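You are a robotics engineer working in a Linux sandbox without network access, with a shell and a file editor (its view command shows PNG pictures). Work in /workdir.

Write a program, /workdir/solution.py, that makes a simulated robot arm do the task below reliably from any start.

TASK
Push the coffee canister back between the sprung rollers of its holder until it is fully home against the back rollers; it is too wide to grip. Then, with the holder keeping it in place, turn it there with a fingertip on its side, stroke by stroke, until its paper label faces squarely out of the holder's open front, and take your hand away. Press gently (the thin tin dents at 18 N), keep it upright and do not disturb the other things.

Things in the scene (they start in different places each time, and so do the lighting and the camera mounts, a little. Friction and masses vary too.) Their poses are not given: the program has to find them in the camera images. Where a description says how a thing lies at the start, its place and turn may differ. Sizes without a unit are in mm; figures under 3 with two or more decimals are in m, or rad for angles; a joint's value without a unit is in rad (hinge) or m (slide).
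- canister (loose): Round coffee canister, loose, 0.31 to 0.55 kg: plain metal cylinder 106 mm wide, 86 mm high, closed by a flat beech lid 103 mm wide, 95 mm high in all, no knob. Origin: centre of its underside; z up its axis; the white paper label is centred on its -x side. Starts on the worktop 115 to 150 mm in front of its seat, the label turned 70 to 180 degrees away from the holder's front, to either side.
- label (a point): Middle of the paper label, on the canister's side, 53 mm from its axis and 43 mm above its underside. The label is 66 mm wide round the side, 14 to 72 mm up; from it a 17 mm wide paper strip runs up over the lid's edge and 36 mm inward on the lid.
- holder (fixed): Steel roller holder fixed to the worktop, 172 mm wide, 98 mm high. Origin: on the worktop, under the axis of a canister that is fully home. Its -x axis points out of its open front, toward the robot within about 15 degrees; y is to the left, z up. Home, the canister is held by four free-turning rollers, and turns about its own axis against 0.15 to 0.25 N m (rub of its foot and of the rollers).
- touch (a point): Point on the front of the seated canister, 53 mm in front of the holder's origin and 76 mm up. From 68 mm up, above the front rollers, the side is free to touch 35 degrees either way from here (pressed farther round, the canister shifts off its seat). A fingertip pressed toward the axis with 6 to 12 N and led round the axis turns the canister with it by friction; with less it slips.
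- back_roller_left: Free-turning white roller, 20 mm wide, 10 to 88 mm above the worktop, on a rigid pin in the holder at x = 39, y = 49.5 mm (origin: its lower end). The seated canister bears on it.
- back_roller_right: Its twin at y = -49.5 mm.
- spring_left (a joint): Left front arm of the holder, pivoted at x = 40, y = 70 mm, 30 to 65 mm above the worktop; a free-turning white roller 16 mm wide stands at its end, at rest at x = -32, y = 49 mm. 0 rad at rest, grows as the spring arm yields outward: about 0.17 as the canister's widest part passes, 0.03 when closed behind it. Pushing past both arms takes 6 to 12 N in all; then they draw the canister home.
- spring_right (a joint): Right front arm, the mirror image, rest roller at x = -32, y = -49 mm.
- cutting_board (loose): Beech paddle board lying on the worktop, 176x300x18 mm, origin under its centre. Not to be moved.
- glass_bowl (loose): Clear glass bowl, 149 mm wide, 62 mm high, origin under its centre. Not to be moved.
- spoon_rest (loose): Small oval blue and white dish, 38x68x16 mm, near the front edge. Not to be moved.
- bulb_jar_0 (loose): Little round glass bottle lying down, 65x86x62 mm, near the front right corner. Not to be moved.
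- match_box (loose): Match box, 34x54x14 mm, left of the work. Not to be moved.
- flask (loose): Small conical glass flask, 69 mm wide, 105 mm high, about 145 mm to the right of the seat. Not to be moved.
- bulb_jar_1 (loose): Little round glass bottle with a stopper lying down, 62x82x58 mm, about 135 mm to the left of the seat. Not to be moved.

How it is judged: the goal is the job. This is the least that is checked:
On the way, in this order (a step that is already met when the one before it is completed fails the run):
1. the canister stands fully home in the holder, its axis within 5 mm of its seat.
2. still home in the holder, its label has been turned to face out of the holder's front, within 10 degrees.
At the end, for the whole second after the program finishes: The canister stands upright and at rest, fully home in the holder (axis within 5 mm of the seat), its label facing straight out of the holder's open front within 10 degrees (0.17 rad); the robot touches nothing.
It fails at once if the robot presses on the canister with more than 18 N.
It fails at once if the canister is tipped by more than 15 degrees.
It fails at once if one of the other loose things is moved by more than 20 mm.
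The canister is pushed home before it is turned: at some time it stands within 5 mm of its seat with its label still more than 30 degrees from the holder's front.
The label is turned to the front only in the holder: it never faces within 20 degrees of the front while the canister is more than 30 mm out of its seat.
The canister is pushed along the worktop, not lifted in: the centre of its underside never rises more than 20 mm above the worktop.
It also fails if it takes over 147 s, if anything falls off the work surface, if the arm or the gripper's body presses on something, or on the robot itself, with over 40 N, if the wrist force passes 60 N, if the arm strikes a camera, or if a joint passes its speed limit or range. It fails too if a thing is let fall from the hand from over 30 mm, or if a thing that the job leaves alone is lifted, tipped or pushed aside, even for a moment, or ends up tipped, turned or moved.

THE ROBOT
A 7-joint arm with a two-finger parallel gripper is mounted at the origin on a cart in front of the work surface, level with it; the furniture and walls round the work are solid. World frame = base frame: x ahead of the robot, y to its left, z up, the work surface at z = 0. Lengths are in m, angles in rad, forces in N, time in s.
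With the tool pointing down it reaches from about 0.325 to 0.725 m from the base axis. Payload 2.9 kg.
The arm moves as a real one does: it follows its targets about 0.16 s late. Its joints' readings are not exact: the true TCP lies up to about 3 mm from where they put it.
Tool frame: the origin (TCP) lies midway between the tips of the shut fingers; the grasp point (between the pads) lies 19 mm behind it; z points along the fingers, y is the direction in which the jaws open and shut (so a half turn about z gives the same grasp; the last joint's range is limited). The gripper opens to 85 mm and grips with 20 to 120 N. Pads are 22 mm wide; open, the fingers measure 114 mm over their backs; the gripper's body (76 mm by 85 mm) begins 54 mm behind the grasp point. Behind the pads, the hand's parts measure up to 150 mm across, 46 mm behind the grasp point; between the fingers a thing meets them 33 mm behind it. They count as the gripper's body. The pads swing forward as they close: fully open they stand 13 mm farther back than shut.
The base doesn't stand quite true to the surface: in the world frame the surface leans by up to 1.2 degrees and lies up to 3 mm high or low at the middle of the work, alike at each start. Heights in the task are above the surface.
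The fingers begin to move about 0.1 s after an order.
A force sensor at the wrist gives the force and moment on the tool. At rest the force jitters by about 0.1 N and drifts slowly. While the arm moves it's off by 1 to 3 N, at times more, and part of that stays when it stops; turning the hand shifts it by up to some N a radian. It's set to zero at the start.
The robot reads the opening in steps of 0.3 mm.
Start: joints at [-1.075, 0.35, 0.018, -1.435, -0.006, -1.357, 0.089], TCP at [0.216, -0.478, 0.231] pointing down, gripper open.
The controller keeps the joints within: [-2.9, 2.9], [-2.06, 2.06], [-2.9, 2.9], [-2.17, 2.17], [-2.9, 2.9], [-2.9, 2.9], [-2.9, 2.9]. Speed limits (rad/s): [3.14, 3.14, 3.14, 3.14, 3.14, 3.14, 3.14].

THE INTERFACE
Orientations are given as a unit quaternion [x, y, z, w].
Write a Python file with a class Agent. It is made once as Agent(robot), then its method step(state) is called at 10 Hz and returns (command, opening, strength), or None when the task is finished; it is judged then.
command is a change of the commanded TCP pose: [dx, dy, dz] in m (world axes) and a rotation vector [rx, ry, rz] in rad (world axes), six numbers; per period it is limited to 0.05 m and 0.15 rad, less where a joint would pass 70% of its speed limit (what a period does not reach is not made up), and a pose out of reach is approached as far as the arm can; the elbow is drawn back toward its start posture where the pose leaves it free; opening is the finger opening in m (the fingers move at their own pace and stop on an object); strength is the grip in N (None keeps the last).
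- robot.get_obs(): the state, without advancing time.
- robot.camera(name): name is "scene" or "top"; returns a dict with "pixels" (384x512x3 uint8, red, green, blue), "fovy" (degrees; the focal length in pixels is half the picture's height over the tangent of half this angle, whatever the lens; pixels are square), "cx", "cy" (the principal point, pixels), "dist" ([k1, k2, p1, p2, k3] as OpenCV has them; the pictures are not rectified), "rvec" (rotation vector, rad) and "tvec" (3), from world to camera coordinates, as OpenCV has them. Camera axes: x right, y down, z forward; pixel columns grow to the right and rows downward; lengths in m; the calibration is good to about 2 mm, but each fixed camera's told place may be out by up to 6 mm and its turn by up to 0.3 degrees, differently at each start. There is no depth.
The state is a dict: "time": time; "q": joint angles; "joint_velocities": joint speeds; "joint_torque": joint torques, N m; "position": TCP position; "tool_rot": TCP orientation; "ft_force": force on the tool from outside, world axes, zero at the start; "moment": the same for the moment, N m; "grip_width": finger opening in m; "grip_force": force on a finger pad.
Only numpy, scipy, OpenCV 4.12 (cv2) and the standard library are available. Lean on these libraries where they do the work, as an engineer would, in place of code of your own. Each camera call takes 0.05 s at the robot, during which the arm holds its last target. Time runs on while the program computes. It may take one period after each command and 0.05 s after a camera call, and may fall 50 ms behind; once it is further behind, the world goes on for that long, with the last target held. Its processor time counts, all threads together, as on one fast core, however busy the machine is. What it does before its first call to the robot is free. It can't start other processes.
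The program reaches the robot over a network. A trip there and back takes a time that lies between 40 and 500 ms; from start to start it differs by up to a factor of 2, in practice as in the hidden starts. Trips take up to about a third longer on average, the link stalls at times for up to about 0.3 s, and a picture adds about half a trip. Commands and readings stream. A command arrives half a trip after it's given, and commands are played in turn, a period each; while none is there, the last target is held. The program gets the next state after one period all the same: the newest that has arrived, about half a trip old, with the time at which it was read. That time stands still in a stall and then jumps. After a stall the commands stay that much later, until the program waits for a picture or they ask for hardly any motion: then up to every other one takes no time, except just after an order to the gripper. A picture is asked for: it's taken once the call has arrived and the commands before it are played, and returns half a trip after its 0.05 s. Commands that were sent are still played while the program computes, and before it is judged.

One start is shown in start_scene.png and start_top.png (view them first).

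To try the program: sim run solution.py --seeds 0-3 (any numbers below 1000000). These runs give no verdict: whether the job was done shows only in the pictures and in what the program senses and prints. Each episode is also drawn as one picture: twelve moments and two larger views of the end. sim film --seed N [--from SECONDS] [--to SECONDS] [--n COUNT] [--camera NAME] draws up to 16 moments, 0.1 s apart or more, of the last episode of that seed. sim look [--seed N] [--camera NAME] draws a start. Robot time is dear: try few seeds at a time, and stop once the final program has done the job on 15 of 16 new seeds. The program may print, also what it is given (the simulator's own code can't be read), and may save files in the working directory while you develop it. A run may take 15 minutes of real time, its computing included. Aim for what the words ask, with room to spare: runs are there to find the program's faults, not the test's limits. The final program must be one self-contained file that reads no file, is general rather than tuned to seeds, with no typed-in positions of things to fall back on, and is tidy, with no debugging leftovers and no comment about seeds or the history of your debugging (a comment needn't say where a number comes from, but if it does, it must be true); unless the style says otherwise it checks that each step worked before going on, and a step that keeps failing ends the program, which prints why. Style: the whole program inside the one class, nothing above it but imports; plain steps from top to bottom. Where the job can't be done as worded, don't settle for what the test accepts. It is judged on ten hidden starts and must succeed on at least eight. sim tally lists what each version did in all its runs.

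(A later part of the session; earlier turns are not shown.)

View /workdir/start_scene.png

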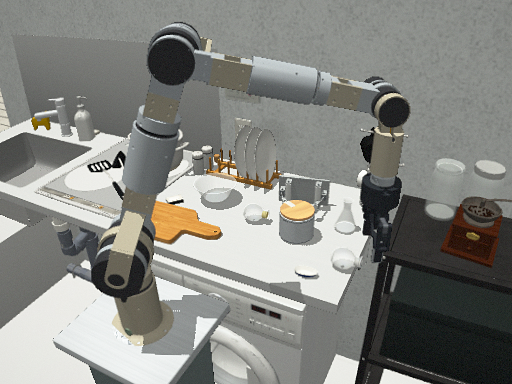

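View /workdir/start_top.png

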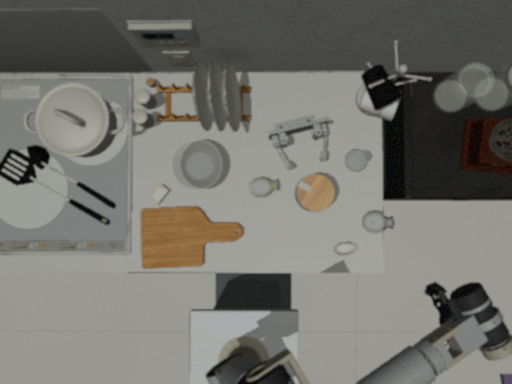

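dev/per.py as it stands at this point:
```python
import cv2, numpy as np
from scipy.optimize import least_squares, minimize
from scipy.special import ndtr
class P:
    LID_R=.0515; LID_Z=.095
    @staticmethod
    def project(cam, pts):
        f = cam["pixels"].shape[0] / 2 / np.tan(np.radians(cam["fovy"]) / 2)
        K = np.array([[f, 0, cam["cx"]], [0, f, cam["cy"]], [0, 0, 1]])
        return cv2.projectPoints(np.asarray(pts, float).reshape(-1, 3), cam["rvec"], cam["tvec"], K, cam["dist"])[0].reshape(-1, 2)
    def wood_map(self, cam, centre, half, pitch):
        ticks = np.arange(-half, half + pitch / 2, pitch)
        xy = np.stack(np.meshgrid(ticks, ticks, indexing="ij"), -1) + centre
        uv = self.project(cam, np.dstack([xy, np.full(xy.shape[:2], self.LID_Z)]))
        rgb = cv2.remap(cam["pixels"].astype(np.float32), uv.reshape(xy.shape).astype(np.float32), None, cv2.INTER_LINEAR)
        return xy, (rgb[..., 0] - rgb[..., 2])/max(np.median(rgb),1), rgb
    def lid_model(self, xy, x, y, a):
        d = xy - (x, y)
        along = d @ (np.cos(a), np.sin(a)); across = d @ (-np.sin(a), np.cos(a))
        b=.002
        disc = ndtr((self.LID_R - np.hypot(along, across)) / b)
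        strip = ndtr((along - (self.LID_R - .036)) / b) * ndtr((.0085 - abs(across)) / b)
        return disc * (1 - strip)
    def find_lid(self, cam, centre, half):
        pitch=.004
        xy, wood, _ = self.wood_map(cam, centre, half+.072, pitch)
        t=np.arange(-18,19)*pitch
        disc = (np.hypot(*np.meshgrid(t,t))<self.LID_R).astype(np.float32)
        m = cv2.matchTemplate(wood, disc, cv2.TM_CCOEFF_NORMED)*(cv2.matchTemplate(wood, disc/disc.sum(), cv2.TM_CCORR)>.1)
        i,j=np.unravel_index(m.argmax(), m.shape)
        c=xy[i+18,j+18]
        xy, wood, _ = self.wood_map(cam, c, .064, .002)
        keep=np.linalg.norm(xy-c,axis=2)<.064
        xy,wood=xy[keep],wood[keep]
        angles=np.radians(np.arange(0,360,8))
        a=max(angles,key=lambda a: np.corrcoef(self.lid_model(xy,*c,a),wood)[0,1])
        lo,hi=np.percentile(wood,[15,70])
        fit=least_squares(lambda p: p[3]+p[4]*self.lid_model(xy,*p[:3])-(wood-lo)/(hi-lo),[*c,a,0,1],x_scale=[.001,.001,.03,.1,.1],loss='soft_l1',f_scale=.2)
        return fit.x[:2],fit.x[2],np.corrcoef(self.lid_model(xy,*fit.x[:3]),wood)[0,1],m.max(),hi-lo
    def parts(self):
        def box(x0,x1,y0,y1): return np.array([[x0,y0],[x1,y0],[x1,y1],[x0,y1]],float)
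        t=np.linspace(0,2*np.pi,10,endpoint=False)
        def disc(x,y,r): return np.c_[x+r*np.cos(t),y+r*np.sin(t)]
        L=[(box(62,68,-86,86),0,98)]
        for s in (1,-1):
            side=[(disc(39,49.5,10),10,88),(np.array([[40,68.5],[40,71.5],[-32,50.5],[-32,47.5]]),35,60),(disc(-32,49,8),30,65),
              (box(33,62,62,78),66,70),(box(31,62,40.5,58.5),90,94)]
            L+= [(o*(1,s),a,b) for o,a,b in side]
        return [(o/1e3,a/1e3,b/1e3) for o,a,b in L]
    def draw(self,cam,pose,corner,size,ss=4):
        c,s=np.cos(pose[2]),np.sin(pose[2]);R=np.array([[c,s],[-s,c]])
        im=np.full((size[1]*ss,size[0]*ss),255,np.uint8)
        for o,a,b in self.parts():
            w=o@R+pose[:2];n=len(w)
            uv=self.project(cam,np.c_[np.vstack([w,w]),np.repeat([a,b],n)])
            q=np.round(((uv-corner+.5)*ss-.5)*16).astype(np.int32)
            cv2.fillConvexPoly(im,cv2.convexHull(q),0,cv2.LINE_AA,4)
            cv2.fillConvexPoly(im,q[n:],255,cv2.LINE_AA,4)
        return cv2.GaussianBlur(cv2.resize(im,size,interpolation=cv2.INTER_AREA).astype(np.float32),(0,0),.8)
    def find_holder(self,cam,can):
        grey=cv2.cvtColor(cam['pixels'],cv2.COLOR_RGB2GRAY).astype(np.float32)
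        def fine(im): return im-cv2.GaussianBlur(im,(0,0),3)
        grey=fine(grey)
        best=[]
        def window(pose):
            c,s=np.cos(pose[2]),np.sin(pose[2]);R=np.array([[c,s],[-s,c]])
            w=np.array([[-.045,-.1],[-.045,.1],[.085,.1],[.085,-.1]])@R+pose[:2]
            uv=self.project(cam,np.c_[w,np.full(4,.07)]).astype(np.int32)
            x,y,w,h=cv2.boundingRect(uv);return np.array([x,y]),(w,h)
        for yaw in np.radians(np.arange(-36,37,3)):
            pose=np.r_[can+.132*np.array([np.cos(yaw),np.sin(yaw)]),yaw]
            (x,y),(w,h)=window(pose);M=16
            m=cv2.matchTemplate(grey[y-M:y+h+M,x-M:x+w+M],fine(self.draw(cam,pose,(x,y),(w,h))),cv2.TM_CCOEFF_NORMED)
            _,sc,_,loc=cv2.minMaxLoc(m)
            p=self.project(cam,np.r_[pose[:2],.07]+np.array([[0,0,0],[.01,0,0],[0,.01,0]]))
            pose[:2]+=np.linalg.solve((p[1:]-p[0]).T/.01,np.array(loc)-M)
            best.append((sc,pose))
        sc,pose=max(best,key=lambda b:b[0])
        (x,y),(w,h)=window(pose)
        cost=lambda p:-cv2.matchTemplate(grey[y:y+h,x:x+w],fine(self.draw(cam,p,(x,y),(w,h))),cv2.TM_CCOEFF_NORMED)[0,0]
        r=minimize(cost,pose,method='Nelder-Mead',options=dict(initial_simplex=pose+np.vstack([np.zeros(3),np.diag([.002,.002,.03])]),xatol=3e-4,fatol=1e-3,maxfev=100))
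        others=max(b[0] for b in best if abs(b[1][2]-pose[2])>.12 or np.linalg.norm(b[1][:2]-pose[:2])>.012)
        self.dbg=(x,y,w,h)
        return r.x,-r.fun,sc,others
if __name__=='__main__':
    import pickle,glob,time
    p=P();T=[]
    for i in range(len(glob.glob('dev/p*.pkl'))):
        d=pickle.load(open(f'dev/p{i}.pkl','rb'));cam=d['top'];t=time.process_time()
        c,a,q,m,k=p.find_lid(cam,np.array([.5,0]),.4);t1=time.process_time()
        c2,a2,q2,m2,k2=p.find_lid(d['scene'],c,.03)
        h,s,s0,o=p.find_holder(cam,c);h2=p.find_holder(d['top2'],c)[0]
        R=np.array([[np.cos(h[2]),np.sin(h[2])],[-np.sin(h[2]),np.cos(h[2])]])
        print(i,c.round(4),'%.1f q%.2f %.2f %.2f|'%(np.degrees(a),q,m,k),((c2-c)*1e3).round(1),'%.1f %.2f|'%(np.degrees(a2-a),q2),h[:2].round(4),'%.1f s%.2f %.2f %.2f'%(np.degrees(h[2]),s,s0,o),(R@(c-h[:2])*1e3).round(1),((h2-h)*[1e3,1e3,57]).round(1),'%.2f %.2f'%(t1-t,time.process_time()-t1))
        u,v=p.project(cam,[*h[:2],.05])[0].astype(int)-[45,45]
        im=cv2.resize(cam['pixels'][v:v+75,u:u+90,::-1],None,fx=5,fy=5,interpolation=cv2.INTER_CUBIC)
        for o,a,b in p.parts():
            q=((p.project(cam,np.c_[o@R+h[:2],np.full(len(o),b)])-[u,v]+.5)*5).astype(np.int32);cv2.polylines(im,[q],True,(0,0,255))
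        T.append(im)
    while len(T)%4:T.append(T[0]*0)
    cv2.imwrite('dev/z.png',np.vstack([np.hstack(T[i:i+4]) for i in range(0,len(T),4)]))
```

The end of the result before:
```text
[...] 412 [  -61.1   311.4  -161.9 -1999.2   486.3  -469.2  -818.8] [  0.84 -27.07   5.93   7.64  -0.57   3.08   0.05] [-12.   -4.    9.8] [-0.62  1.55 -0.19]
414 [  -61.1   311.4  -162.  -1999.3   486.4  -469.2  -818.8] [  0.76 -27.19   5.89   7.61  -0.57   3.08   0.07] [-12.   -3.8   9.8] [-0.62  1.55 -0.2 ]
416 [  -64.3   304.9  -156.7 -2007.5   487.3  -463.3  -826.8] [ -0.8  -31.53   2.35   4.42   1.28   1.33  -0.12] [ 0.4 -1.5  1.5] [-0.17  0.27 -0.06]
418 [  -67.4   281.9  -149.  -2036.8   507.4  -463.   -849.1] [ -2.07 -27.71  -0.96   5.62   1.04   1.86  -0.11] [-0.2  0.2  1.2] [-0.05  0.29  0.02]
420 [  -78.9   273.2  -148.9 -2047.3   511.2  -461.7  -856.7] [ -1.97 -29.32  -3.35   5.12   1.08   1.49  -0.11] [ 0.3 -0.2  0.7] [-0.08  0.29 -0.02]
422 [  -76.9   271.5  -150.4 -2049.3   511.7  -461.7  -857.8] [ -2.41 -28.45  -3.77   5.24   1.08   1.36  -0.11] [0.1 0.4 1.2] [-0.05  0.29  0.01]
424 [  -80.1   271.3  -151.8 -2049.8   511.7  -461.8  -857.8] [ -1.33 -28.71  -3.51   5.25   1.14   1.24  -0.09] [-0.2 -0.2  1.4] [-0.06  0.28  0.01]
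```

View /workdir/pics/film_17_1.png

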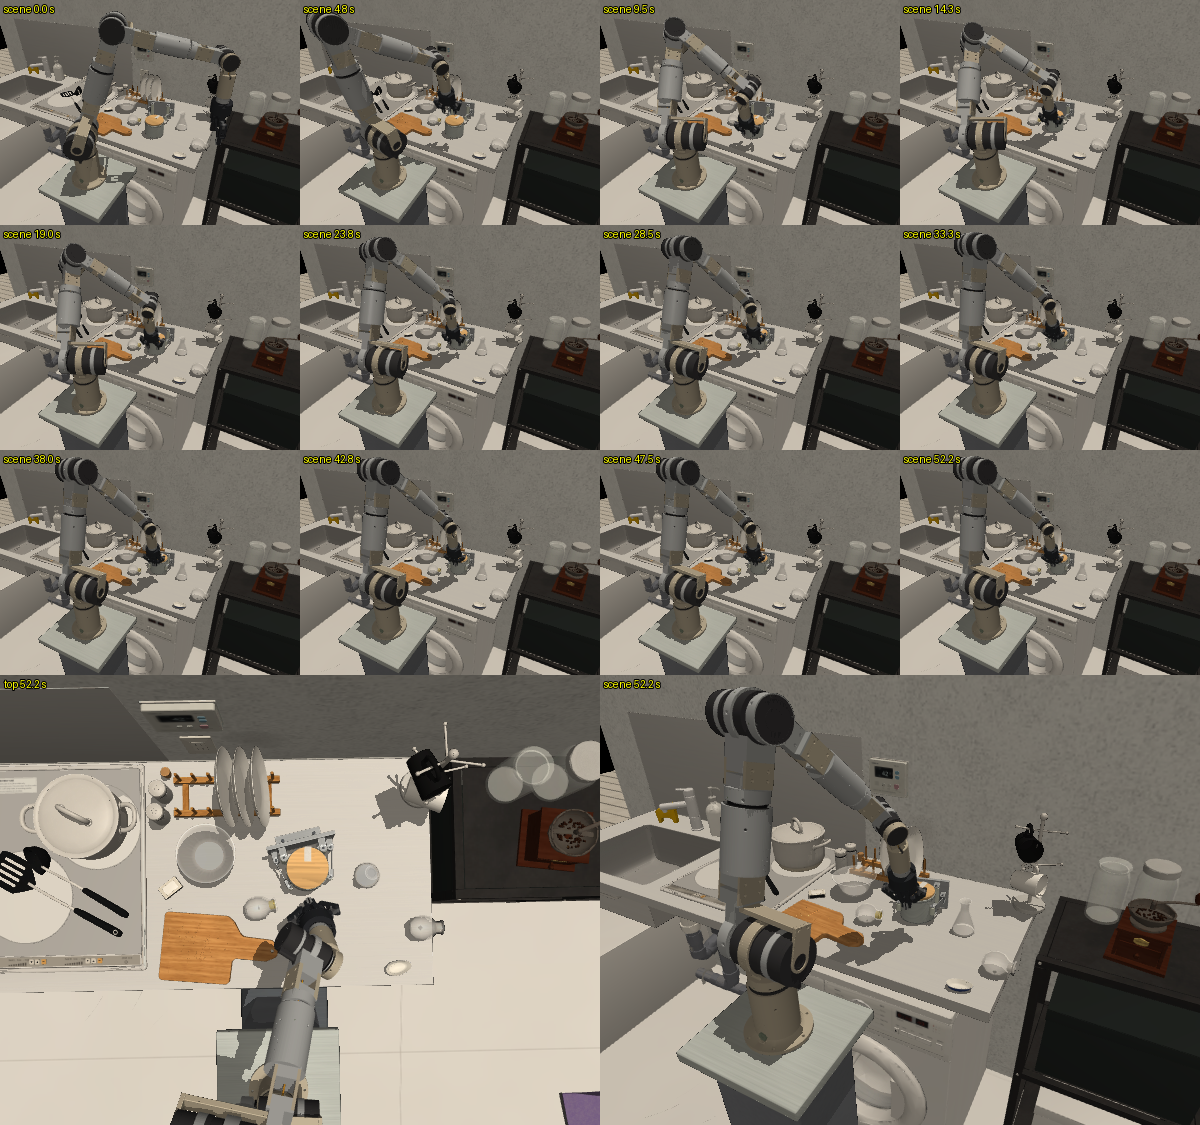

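```bash
cd /workdir; cat > solution.py <<'E'
import cv2
import numpy as np
from scipy.optimize import least_squares, minimize
from scipy.spatial.transform import Rotation
from scipy.special import ndtr


class Agent:
    """Pushes the canister home with two fingers, then turns it with the shut fingertips.

    The job is the generator `run`, which yields one command per period. Hand positions and
    forces are in holder axes: x into the holder, y to the left, z up, the origin at the seat.
    """

    # Canister
    RADIUS = 0.053
    LID_RADIUS = 0.0515
    LID_HEIGHT = 0.095
    STRIP_LENGTH = 0.036
    STRIP_WIDTH = 0.017

    # Hand: it leans back, so that only the tips touch and the top camera sees the lid.
    LEAN = np.radians(22)
    TIP_AHEAD = 0.010           # the pads' leading edge, ahead of the TCP
    TIP_HALF_WIDTH = 0.007      # half the length of that edge, fingers shut

    # Pushing
    PUSH_OPENING = 0.05
    PUSH_HEIGHT = 0.042         # the tips push at the height of the front rollers
    PUSH_REACH = 0.0555         # from the TCP to the axis of a canister lying in both fingers
    MOUTH = -0.078              # the canister's x just short of the front rollers

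    # Turning
    TOUCH_HEIGHT = 0.070        # of the TCP; the leading edge is 4 mm higher
    STROKE_END = TIP_HALF_WIDTH + RADIUS * np.radians(26)
    STROKE_SPEED = 0.005
    PRESS = 8.0
    FORCE_LIMIT = 15.0
    LAG = 6                     # periods from a command to its showing in the readings
    LABEL_TOLERANCE = np.radians(3)
    SEAT_TOLERANCE = 0.004

    class Failure(Exception):
        """A step that could not be done."""

    def __init__(self, robot):
        self.robot = robot
        self.job = self.run()

    def step(self, state):
        self.state = state
        return next(self.job, None)

    # ---------------------------------------------------------------- the job

    def run(self):
        try:
            self.survey()
        except self.Failure as why:
            print("Stopped:", why)
            return
        try:
            yield from self.go_behind_canister()
            yield from self.push_to_mouth()
            yield from self.push_home()
            yield from self.feel_for_seat()
            yield from self.turn_label()
            print(f"Done: the canister is home, its label {np.degrees(self.label):+.1f} degrees off the front.")
        except self.Failure as why:
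            print("Stopped:", why)
        yield from self.withdraw()

    def survey(self):
        picture = self.robot.camera("top")
        lid, _ = self.find_lid(picture, np.array([0.5, 0.0]), 0.4)
        self.seat_seen, self.yaw = self.find_holder(picture, lid)
        self.axes = Rotation.from_euler("z", self.yaw)
        self.seat = np.append(self.seat_seen, 0)
        self.canister = self.axes.inv().apply(np.append(lid - self.seat_seen, 0))
        self.opening = self.PUSH_OPENING
        self.bias = np.zeros(3)
        self.take_pose_as_target()

    def go_behind_canister(self):
        heading = self.canister - (self.MOUTH + 0.02, 0, 0)
        behind = self.canister + 0.078 * heading / np.linalg.norm(heading)
        self.push_yaw = np.arctan2(-heading[1], -heading[0])
        yield from self.move(behind + (0, 0, 0.17), 0.2, self.hand_turn(self.push_yaw))
        yield from self.settle()
        self.take_pose_as_target()
        yield from self.move(behind + (0, 0, self.PUSH_HEIGHT), 0.08, self.hand_turn(self.push_yaw))
        yield from self.settle()
        self.zero_force()

    def push_to_mouth(self):
        yield from self.move((self.MOUTH - self.PUSH_REACH, 0, self.PUSH_HEIGHT), 0.025, self.hand_turn(0))
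        yield from self.settle()
        self.look()
        shift = self.tip() + (self.PUSH_REACH, 0, 0) - self.canister
        self.seat += self.axes.apply(shift * (1, 1, 0))

    def push_home(self):
        while self.aim()[0] < -self.PUSH_REACH - 0.008:
            force = self.force()
            yield self.send(self.aim() + (0.0012, np.clip(0.0001 * force[1], -0.0005, 0.0005), 0))
        yield from self.move(self.aim() - (0.025, 0, 0), 0.06)
        self.look()

    def feel_for_seat(self):
        self.opening = 0.0
        yield from self.move(self.rim(0, 0.015), 0.06)
        self.contacts = []
        side = np.sign(self.label)
        yield from self.touch(side * 0.025, 0.007, 4.0)
        self.refit_seat()
        yield from self.let_go()

    def turn_label(self):
        gap = 0.007
        for _ in range(6):
            if abs(self.label) < self.LABEL_TOLERANCE:
                return
            travel = self.label * self.RADIUS
            travel /= np.ceil(abs(travel) / (2 * self.STROKE_END))
            yield from self.touch(-travel / 2, gap, self.PRESS)
            self.refit_seat()
            yield from self.stroke(travel)
            yield from self.let_go()
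            self.refit_seat()
            self.look()
            gap = 0.003
        raise self.Failure("label")

    def withdraw(self):
        yield from self.move(self.aim() - (0.03, 0, 0), 0.08)
        yield from self.move(self.aim() + (0, 0, 0.08), 0.12)
        yield from self.settle()

    # ---------------------------------------------------------------- fingertip

    def rim(self, arc, gap=0.0):
        flat = np.clip(arc, -self.TIP_HALF_WIDTH, self.TIP_HALF_WIDTH)
        return (-self.TIP_AHEAD, flat, self.TOUCH_HEIGHT) + (self.RADIUS + gap) * self.outward(arc)

    def outward(self, arc):
        angle = (arc - np.clip(arc, -self.TIP_HALF_WIDTH, self.TIP_HALF_WIDTH)) / self.RADIUS
        return np.array([-np.cos(angle), np.sin(angle), 0])

    def arc_and_gap(self, point):
        flat = np.clip(point[..., 1], -self.TIP_HALF_WIDTH, self.TIP_HALF_WIDTH)
        front, left = -point[..., 0] - self.TIP_AHEAD, point[..., 1] - flat
        return flat + self.RADIUS * np.arctan2(left, front), np.hypot(front, left) - self.RADIUS

    def touch(self, arc, gap, press):
        start, _ = self.arc_and_gap(self.aim())
        for a in np.linspace(start, arc, int(abs(arc - start) / 0.005) + 2):
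            yield self.send(self.rim(a, 0.01))
        yield from self.move(self.rim(arc, gap), 0.03)
        yield from self.settle()
        self.zero_force()
        normal = self.outward(arc)
        while self.force() @ normal < 1.2:
            if self.arc_and_gap(self.aim())[1] < -0.015:
                raise self.Failure("no contact")
            yield self.send(self.aim() - 0.0002 * normal)
        for _ in range(self.LAG - 2):
            yield self.send(self.aim())
        for _ in range(60):
            if abs(self.force() @ normal - press) < 1.5 or (press < 5 and self.force() @ normal > press):
                break
            yield self.send(self.aim() + self.yield_to_force(normal, press))
        self.contacts += [self.state["position"]] * 10

    def yield_to_force(self, normal, press):
        force = self.force()
        excess = max(np.linalg.norm(force) - 12.0, 0)
        return (normal * (0.00002 * (force @ normal - press) + 0.00005 * excess)
                + (0, 0, 0.00001 * (force[2] - 1.0)))

    def stroke(self, travel):
        side = np.sign(travel)
        goal = self.arc_and_gap(self.tip())[0] + travel
        sent = [0.0] * self.LAG
        for _ in range(300):
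            arc = self.arc_and_gap(self.tip())[0]
            normal = self.outward(arc)
            pressing = self.force() @ normal
            if pressing > 4:
                self.contacts.append(self.state["position"])
            ahead = arc + sum(sent[-self.LAG:])
            if side * (goal - ahead) < 0.0003:
                break
            pace = np.clip((3.5 - abs(pressing - self.PRESS)) / 2, 0.15, 1)
            advance = side * min(0.1 * self.STROKE_SPEED * pace, abs(sent[-1]) + 0.0001)
            sent.append(advance)
            yield self.send(self.aim() + self.rim(ahead + advance) - self.rim(ahead)
                            + self.yield_to_force(normal, self.PRESS))

    def let_go(self):
        normal = self.outward(self.arc_and_gap(self.tip())[0])
        yield from self.move(self.aim() + 0.01 * normal, 0.02)

    def refit_seat(self):
        points = self.axes.inv().apply(np.array(self.contacts) - self.seat)
        fit = least_squares(lambda c: np.append(self.arc_and_gap(points - np.append(c, 0))[1], 0.3 * c),
                            np.zeros(2), x_scale=0.001)
        self.seat += self.axes.apply(np.append(fit.x, 0))

    # ---------------------------------------------------------------- arm

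    def take_pose_as_target(self):
        self.target = np.array(self.state["position"])
        self.target_turn = Rotation.from_quat(self.state["tool_rot"])

    def hand_turn(self, yaw):
        return Rotation.from_euler("ZYX", [self.yaw + yaw, -self.LEAN, np.pi])

    def aim(self):
        return self.axes.inv().apply(self.target - self.seat)

    def tip(self):
        return self.axes.inv().apply(self.state["position"] - self.seat)

    def force(self):
        return self.axes.inv().apply(self.state["ft_force"] - self.bias)

    def zero_force(self):
        self.bias = np.array(self.state["ft_force"])

    def send(self, point, turn=None):
        target = self.seat + self.axes.apply(point)
        turn = self.target_turn if turn is None else turn
        command = np.append(target - self.target, (turn * self.target_turn.inv()).as_rotvec())
        self.target, self.target_turn = target, turn
        return command, self.opening, None

    def move(self, point, speed, turn=None):
        start, start_turn = self.aim(), self.target_turn
        swing = np.zeros(3) if turn is None else (turn * start_turn.inv()).as_rotvec()
        seconds = 1.5 * max(np.linalg.norm(point - start) / speed, np.linalg.norm(swing) / 0.6)
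        for share in np.linspace(0, 1, int(10 * seconds) + 2)[1:]:
            share = share * share * (3 - 2 * share)
            yield self.send(start + share * (point - start), Rotation.from_rotvec(share * swing) * start_turn)

    def settle(self):
        for _ in range(10):
            yield self.send(self.aim())

    # ---------------------------------------------------------------- vision

    def look(self):
        lid, strip = self.find_lid(self.robot.camera("top"), self.seat_seen, 0.16)
        self.canister = self.axes.inv().apply(np.append(lid - self.seat_seen, 0))
        self.label = (strip - self.yaw) % (2 * np.pi) - np.pi

    @staticmethod
    def project(picture, points):
        focal = picture["pixels"].shape[0] / 2 / np.tan(np.radians(picture["fovy"]) / 2)
        matrix = np.array([[focal, 0, picture["cx"]], [0, focal, picture["cy"]], [0, 0, 1]])
        return cv2.projectPoints(np.asarray(points, float).reshape(-1, 3), picture["rvec"],
                                 picture["tvec"], matrix, picture["dist"])[0].reshape(-1, 2)

    def wood_map(self, picture, centre, half, pitch):
        """A square grid at the lid's height, and how wood-coloured the picture is there."""
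        ticks = np.arange(-half, half + pitch / 2, pitch)
        grid = np.stack(np.meshgrid(ticks, ticks, indexing="ij"), -1) + centre
        pixels = self.project(picture, np.dstack([grid, np.full(grid.shape[:2], self.LID_HEIGHT)]))
        rgb = cv2.remap(picture["pixels"].astype(np.float32), pixels.reshape(grid.shape).astype(np.float32),
                        None, cv2.INTER_LINEAR)
        return grid, (rgb[..., 0] - rgb[..., 2]) / np.maximum(rgb[..., 0], 60)

    def lid_pattern(self, points, x, y, angle):
        """1 on the lid's bare wood, 0 on the paper strip and off the lid, with soft edges."""
        blur = 0.002
        along = (points - (x, y)) @ (np.cos(angle), np.sin(angle))
        across = (points - (x, y)) @ (-np.sin(angle), np.cos(angle))
        disc = ndtr((self.LID_RADIUS - np.hypot(along, across)) / blur)
        strip = (ndtr((along - self.LID_RADIUS + self.STRIP_LENGTH) / blur)
                 * ndtr((self.STRIP_WIDTH / 2 - abs(across)) / blur))
        return disc * (1 - strip)

    def find_lid(self, picture, near, reach):
        """The lid's centre and the direction of its paper strip, in the world."""
        pitch, cells = 0.004, 18
        grid, wood = self.wood_map(picture, near, reach + cells * pitch, pitch)
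        ticks = np.arange(-cells, cells + 1) * pitch
        disc = (np.hypot(*np.meshgrid(ticks, ticks)) < self.LID_RADIUS).astype(np.float32)
        score = cv2.matchTemplate(wood, disc, cv2.TM_CCOEFF_NORMED)
        score *= cv2.matchTemplate(wood, disc / disc.sum(), cv2.TM_CCORR) > 0.1
        row, column = np.unravel_index(score.argmax(), score.shape)
        centre = grid[row + cells, column + cells]

        grid, wood = self.wood_map(picture, centre, 0.062, 0.002)
        inside = np.linalg.norm(grid - centre, axis=2) < 0.062
        points, wood = grid[inside], wood[inside]
        angle = max(np.radians(np.arange(0, 360, 8)),
                    key=lambda a: np.corrcoef(self.lid_pattern(points, *centre, a), wood)[0, 1])
        low, high = np.percentile(wood, [15, 70])
        fit = least_squares(lambda p: p[3] + p[4] * self.lid_pattern(points, *p[:3]) - wood,
                            [*centre, angle, low, high - low], x_scale=[0.001, 0.001, 0.03, 0.03, 0.03],
                            loss="soft_l1", f_scale=0.06).x
        self.q = np.corrcoef(self.lid_pattern(points, *fit[:3]), wood)[0, 1]
        if not self.q > 0.8:
            raise self.Failure("the top camera does not show the canister's lid")
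        return fit[:2], fit[2]

    @staticmethod
    def holder_parts():
        """The holder as upright prisms (outline, bottom, top), in drawing order."""
        def box(x0, x1, y0, y1):
            return np.array([[x0, y0], [x1, y0], [x1, y1], [x0, y1]])

        def roller(x, y, radius):
            angles = np.linspace(0, 2 * np.pi, 10, endpoint=False)
            return np.column_stack([x + radius * np.cos(angles), y + radius * np.sin(angles)])

        back_plate = (box(62, 68, -86, 86), 0, 98)
        left_side = [(roller(39, 49.5, 10), 10, 88),                                        # back roller
                     (np.array([[40, 68.5], [40, 71.5], [-32, 50.5], [-32, 47.5]]), 35, 60),  # spring arm
                     (roller(-32, 49, 8), 30, 65),                                          # front roller
                     (box(33, 62, 62, 78), 66, 70),                                         # arm's bracket
                     (box(31, 62, 40.5, 58.5), 90, 94)]                                     # roller's bracket
        right_side = [(outline * (1, -1), bottom, top) for outline, bottom, top in left_side]
        return [(outline / 1000, bottom / 1000, top / 1000)
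                for outline, bottom, top in [back_plate] + left_side + right_side]

    def holder_pixels(self, picture, pose, outline, height):
        """Where an outline in holder axes shows, for a holder at pose (x, y, yaw)."""
        points = np.column_stack([outline, np.full(len(outline), height)])
        return self.project(picture, Rotation.from_euler("z", pose[2]).apply(points) + (*pose[:2], 0))

    def match_holder(self, picture, detail, pose, window, margin):
        """Correlates a drawing of the holder (tops light, sides dark) with the picture's detail."""
        left, top, width, height = window
        zoom, bits = 4, 4
        drawing = np.full((height * zoom, width * zoom), 255, np.uint8)
        for outline, *heights in self.holder_parts():
            pixels = np.vstack([self.holder_pixels(picture, pose, outline, z) for z in heights])
            corners = np.round(((pixels - (left, top) + 0.5) * zoom - 0.5) * 2 ** bits).astype(np.int32)
            cv2.fillConvexPoly(drawing, cv2.convexHull(corners), 0, cv2.LINE_AA, bits)
            cv2.fillConvexPoly(drawing, corners[len(outline):], 255, cv2.LINE_AA, bits)
        drawing = cv2.resize(drawing, (width, height), interpolation=cv2.INTER_AREA).astype(np.float32)
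        drawing = cv2.GaussianBlur(drawing, (0, 0), 0.8)
        drawing -= cv2.GaussianBlur(drawing, (0, 0), 3)
        patch = cv2.getRectSubPix(detail, (width + 2 * margin, height + 2 * margin),
                                  (left + (width - 1) / 2, top + (height - 1) / 2))
        _, score, _, place = cv2.minMaxLoc(cv2.matchTemplate(patch, drawing, cv2.TM_CCOEFF_NORMED))
        return score, np.array(place) - margin

    def find_holder(self, picture, lid):
        """The seat's place and the holder's yaw in the world, searched for behind the canister."""
        grey = cv2.cvtColor(picture["pixels"], cv2.COLOR_RGB2GRAY).astype(np.float32)
        detail = grey - cv2.GaussianBlur(grey, (0, 0), 3)

        def window(pose):
            bounds = [[-0.045, -0.1], [-0.045, 0.1], [0.085, 0.1], [0.085, -0.1]]
            return cv2.boundingRect(self.holder_pixels(picture, pose, bounds, 0.07).astype(np.int32))

        candidates = []
        for yaw in np.radians(np.arange(-36, 37, 3)):
            pose = np.append(lid + 0.132 * np.array([np.cos(yaw), np.sin(yaw)]), yaw)
            score, shift = self.match_holder(picture, detail, pose, window(pose), 16)
            unit = self.project(picture, (*pose[:2], 0.07) + 0.01 * np.array([[0, 0, 0], [1, 0, 0], [0, 1, 0]]))
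            pose[:2] += 0.01 * np.linalg.solve((unit[1:] - unit[0]).T, shift)
            candidates.append((score, pose))
        _, pose = max(candidates, key=lambda candidate: candidate[0])

        frame = window(pose)
        simplex = pose + np.vstack([np.zeros(3), np.diag([0.002, 0.002, 0.03])])
        fit = minimize(lambda p: -self.match_holder(picture, detail, p, frame, 0)[0], pose, method="Nelder-Mead",
                       options={"initial_simplex": simplex, "xatol": 3e-4, "fatol": 1e-3, "maxfev": 100})
        if -fit.fun < 0.33:
            raise self.Failure("the top camera does not show the holder")
        return fit.x[:2], fit.x[2]
E
cat > dev/wrap.txt <<'E'

import pickle, sys
Base = Agent
class Agent(Base):
    def __init__(s, robot):
        s.log=[]; s.pics=[]; s.looks=[]
        class R:
            def camera(_, n):
                c=robot.camera(n); s.pics.append(c); return c
            def get_obs(_): return robot.get_obs()
        Base.__init__(s, R())
    def look(s,*a,**k):
        r=Base.look(s,*a,**k)
        print('t%.1f can'%s.state['time'],(s.canister[:2]*1e3).round(1),'label %.1f'%np.degrees(s.label),'seat-seen',(s.axes.inv().apply(s.seat-np.append(s.seat_seen,0))[:2]*1e3).round(1))
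        return r
    def step(s, st):
        c=Base.step(s, st)
        g=s.job; tags=[]
        while g is not None and hasattr(g,'gi_code'): tags.append(g.gi_code.co_name); g=g.gi_yieldfrom
        if hasattr(s,'target'): s.log.append(dict(tag='/'.join(tags[1:]),st=st,target=s.target.copy(),seat=s.seat.copy(),bias=s.bias.copy()))
        if c is None:
            name='%.4f_%.4f'%tuple(s.pics[0]['tvec'][:2])
            if hasattr(s,'yaw'): print('log',name,'yaw %.1f'%np.degrees(s.yaw),'seat',s.seat.round(3))
            pickle.dump(dict(log=s.log,pics=s.pics,yaw=getattr(s,'yaw',0)),open('/workdir/dev/logs/%s.pkl'%name,'wb'))
        return c
E
mkdir -p dev/logs; cat > dev/go.sh <<'E'
cd /workdir; cat solution.py dev/wrap.txt > dev/w.py; sim run dev/w.py --seeds $1
E
python3 -c "import matplotlib;print(matplotlib.__version__)"; sh dev/go.sh 1
```

```text
seed 1: ran (95.36 s, 0.15 s of it while the program computed)
  peaks (forces smoothed over 0.04 s; joint_speed as a share of its limit): {'wrist_N': 16.02, 'joint_speed': 0.21}
  printed:
    t14.8 can [-83.7  10.7] label 171.3 seat-seen [0. 0.]
    t22.4 can [-1.5 -0.3] label 166.2 seat-seen [  6.4 -11.7]
    t50.7 can [-1.4 -0.3] label 111.2 seat-seen [ 5.2 -8.9]
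    t70.6 can [-1.2 -0.3] label 55.3 seat-seen [ 5.2 -8.6]
    t90.5 can [-0.8 -0.6] label -2.4 seat-seen [ 5.2 -8.5]
    Done: the canister is home, its label -2.4 degrees off the front.
    log -0.0476_0.4841 yaw 12.6 seat [ 0.565 -0.081  0.   ]
seed 1 drawn, picture: /workdir/pics/film_18_1.png
1 run
Traceback (most recent call last):
  File "<string>", line 1, in <module>
    import matplotlib;print(matplotlib.__version__)
    ^^^^^^^^^^^^^^^^^
ModuleNotFoundError: No module named 'matplotlib'
```

```bash
cd /workdir; cat > dev/plot.py <<'E'
import pickle,numpy as np,cv2,sys,glob,os
sys.path.insert(0,'.');from solution import Agent
from scipy.spatial.transform import Rotation as Rot
A=Agent(None)
def load(f):
    d=pickle.load(open(f,'rb'));L=d['log'];R=Rot.from_euler('z',-d['yaw']);seat=L[-1]['seat']
    t=np.array([l['st']['time'] for l in L]);tip=R.apply([l['st']['position']-seat for l in L]);aim=R.apply([l['target']-seat for l in L])
    F=R.apply([l['st']['ft_force']-l['bias'] for l in L]);tag=np.array([l['tag'] for l in L])
    arc,gap=A.arc_and_gap(tip);n=np.array([A.outward(a) for a in arc]);Fn=(F*n).sum(1);Ft=F[:,0]*n[:,1]-F[:,1]*n[:,0]
    return dict(t=t,tip=tip,aim=aim,F=F,tag=tag,arc=arc,gap=gap,Fn=Fn,Ft=Ft,L=L)
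def panel(t,ys,lo,hi,step,name,W=1800,H=260):
    im=np.full((H,W,3),255,np.uint8);X=lambda t_:(t_-t[0])/(t[-1]-t[0])*(W-40)+35;Y=lambda y:(hi-y)/(hi-lo)*H
    for v in np.arange(np.ceil(lo/step)*step,hi,step):cv2.line(im,(0,int(Y(v))),(W,int(Y(v))),(215,)*3);cv2.putText(im,'%g'%v,(0,int(Y(v))),0,.4,(0,0,0))
    for v in range(int(t[0]//5*5),int(t[-1]),5):cv2.line(im,(int(X(v)),0),(int(X(v)),H),(225,)*3);cv2.putText(im,str(v),(int(X(v)),H-3),0,.4,(0,0,0))
    for y,c in zip(ys,[(0,0,255),(0,150,0),(255,0,0),(0,0,0),(200,0,200)]):cv2.polylines(im,[np.c_[X(t),Y(y).clip(-5,H+5)].astype(np.int32)],False,c,1,cv2.LINE_AA)
    cv2.putText(im,name,(50,14),0,.5,(0,0,0));im[-1]=0;return im
if __name__=='__main__':
    fs=sorted(glob.glob('dev/logs/*.pkl'),key=os.path.getmtime)
    fs=fs[-int(sys.argv[1]):] if sys.argv[1].isdigit() else ['dev/logs/%s.pkl'%a for a in sys.argv[1:]]
    P=[]
    for f in fs:
        d=load(f);t=d['t']
        P.append(panel(t,[d['Fn'],d['Ft'],d['F'][:,2],np.linalg.norm(d['F'],axis=1),d['arc']*200],-8,18,2,f+' Fn red, Ft green, Fz blue, |F| black, arc/5 purple',H=400 if len(fs)<3 else 280))
        if len(fs)<3:
            ca,cg=A.arc_and_gap(d['aim'])
            P.append(panel(t,[d['gap']*1e3,cg*1e3,(d['tip'][:,2]-.07)*1e3,(d['aim'][:,2]-.07)*1e3,(ca-d['arc'])*1e3],-8,8,1,'gap red, cmd gap green, z blue, cmd z black, arc lag purple',H=400))
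    cv2.imwrite('dev/z.png',np.vstack(P))
E
python3 dev/plot.py 1
```

View /workdir/dev/z.png

View /workdir/pics/film_18_1.png

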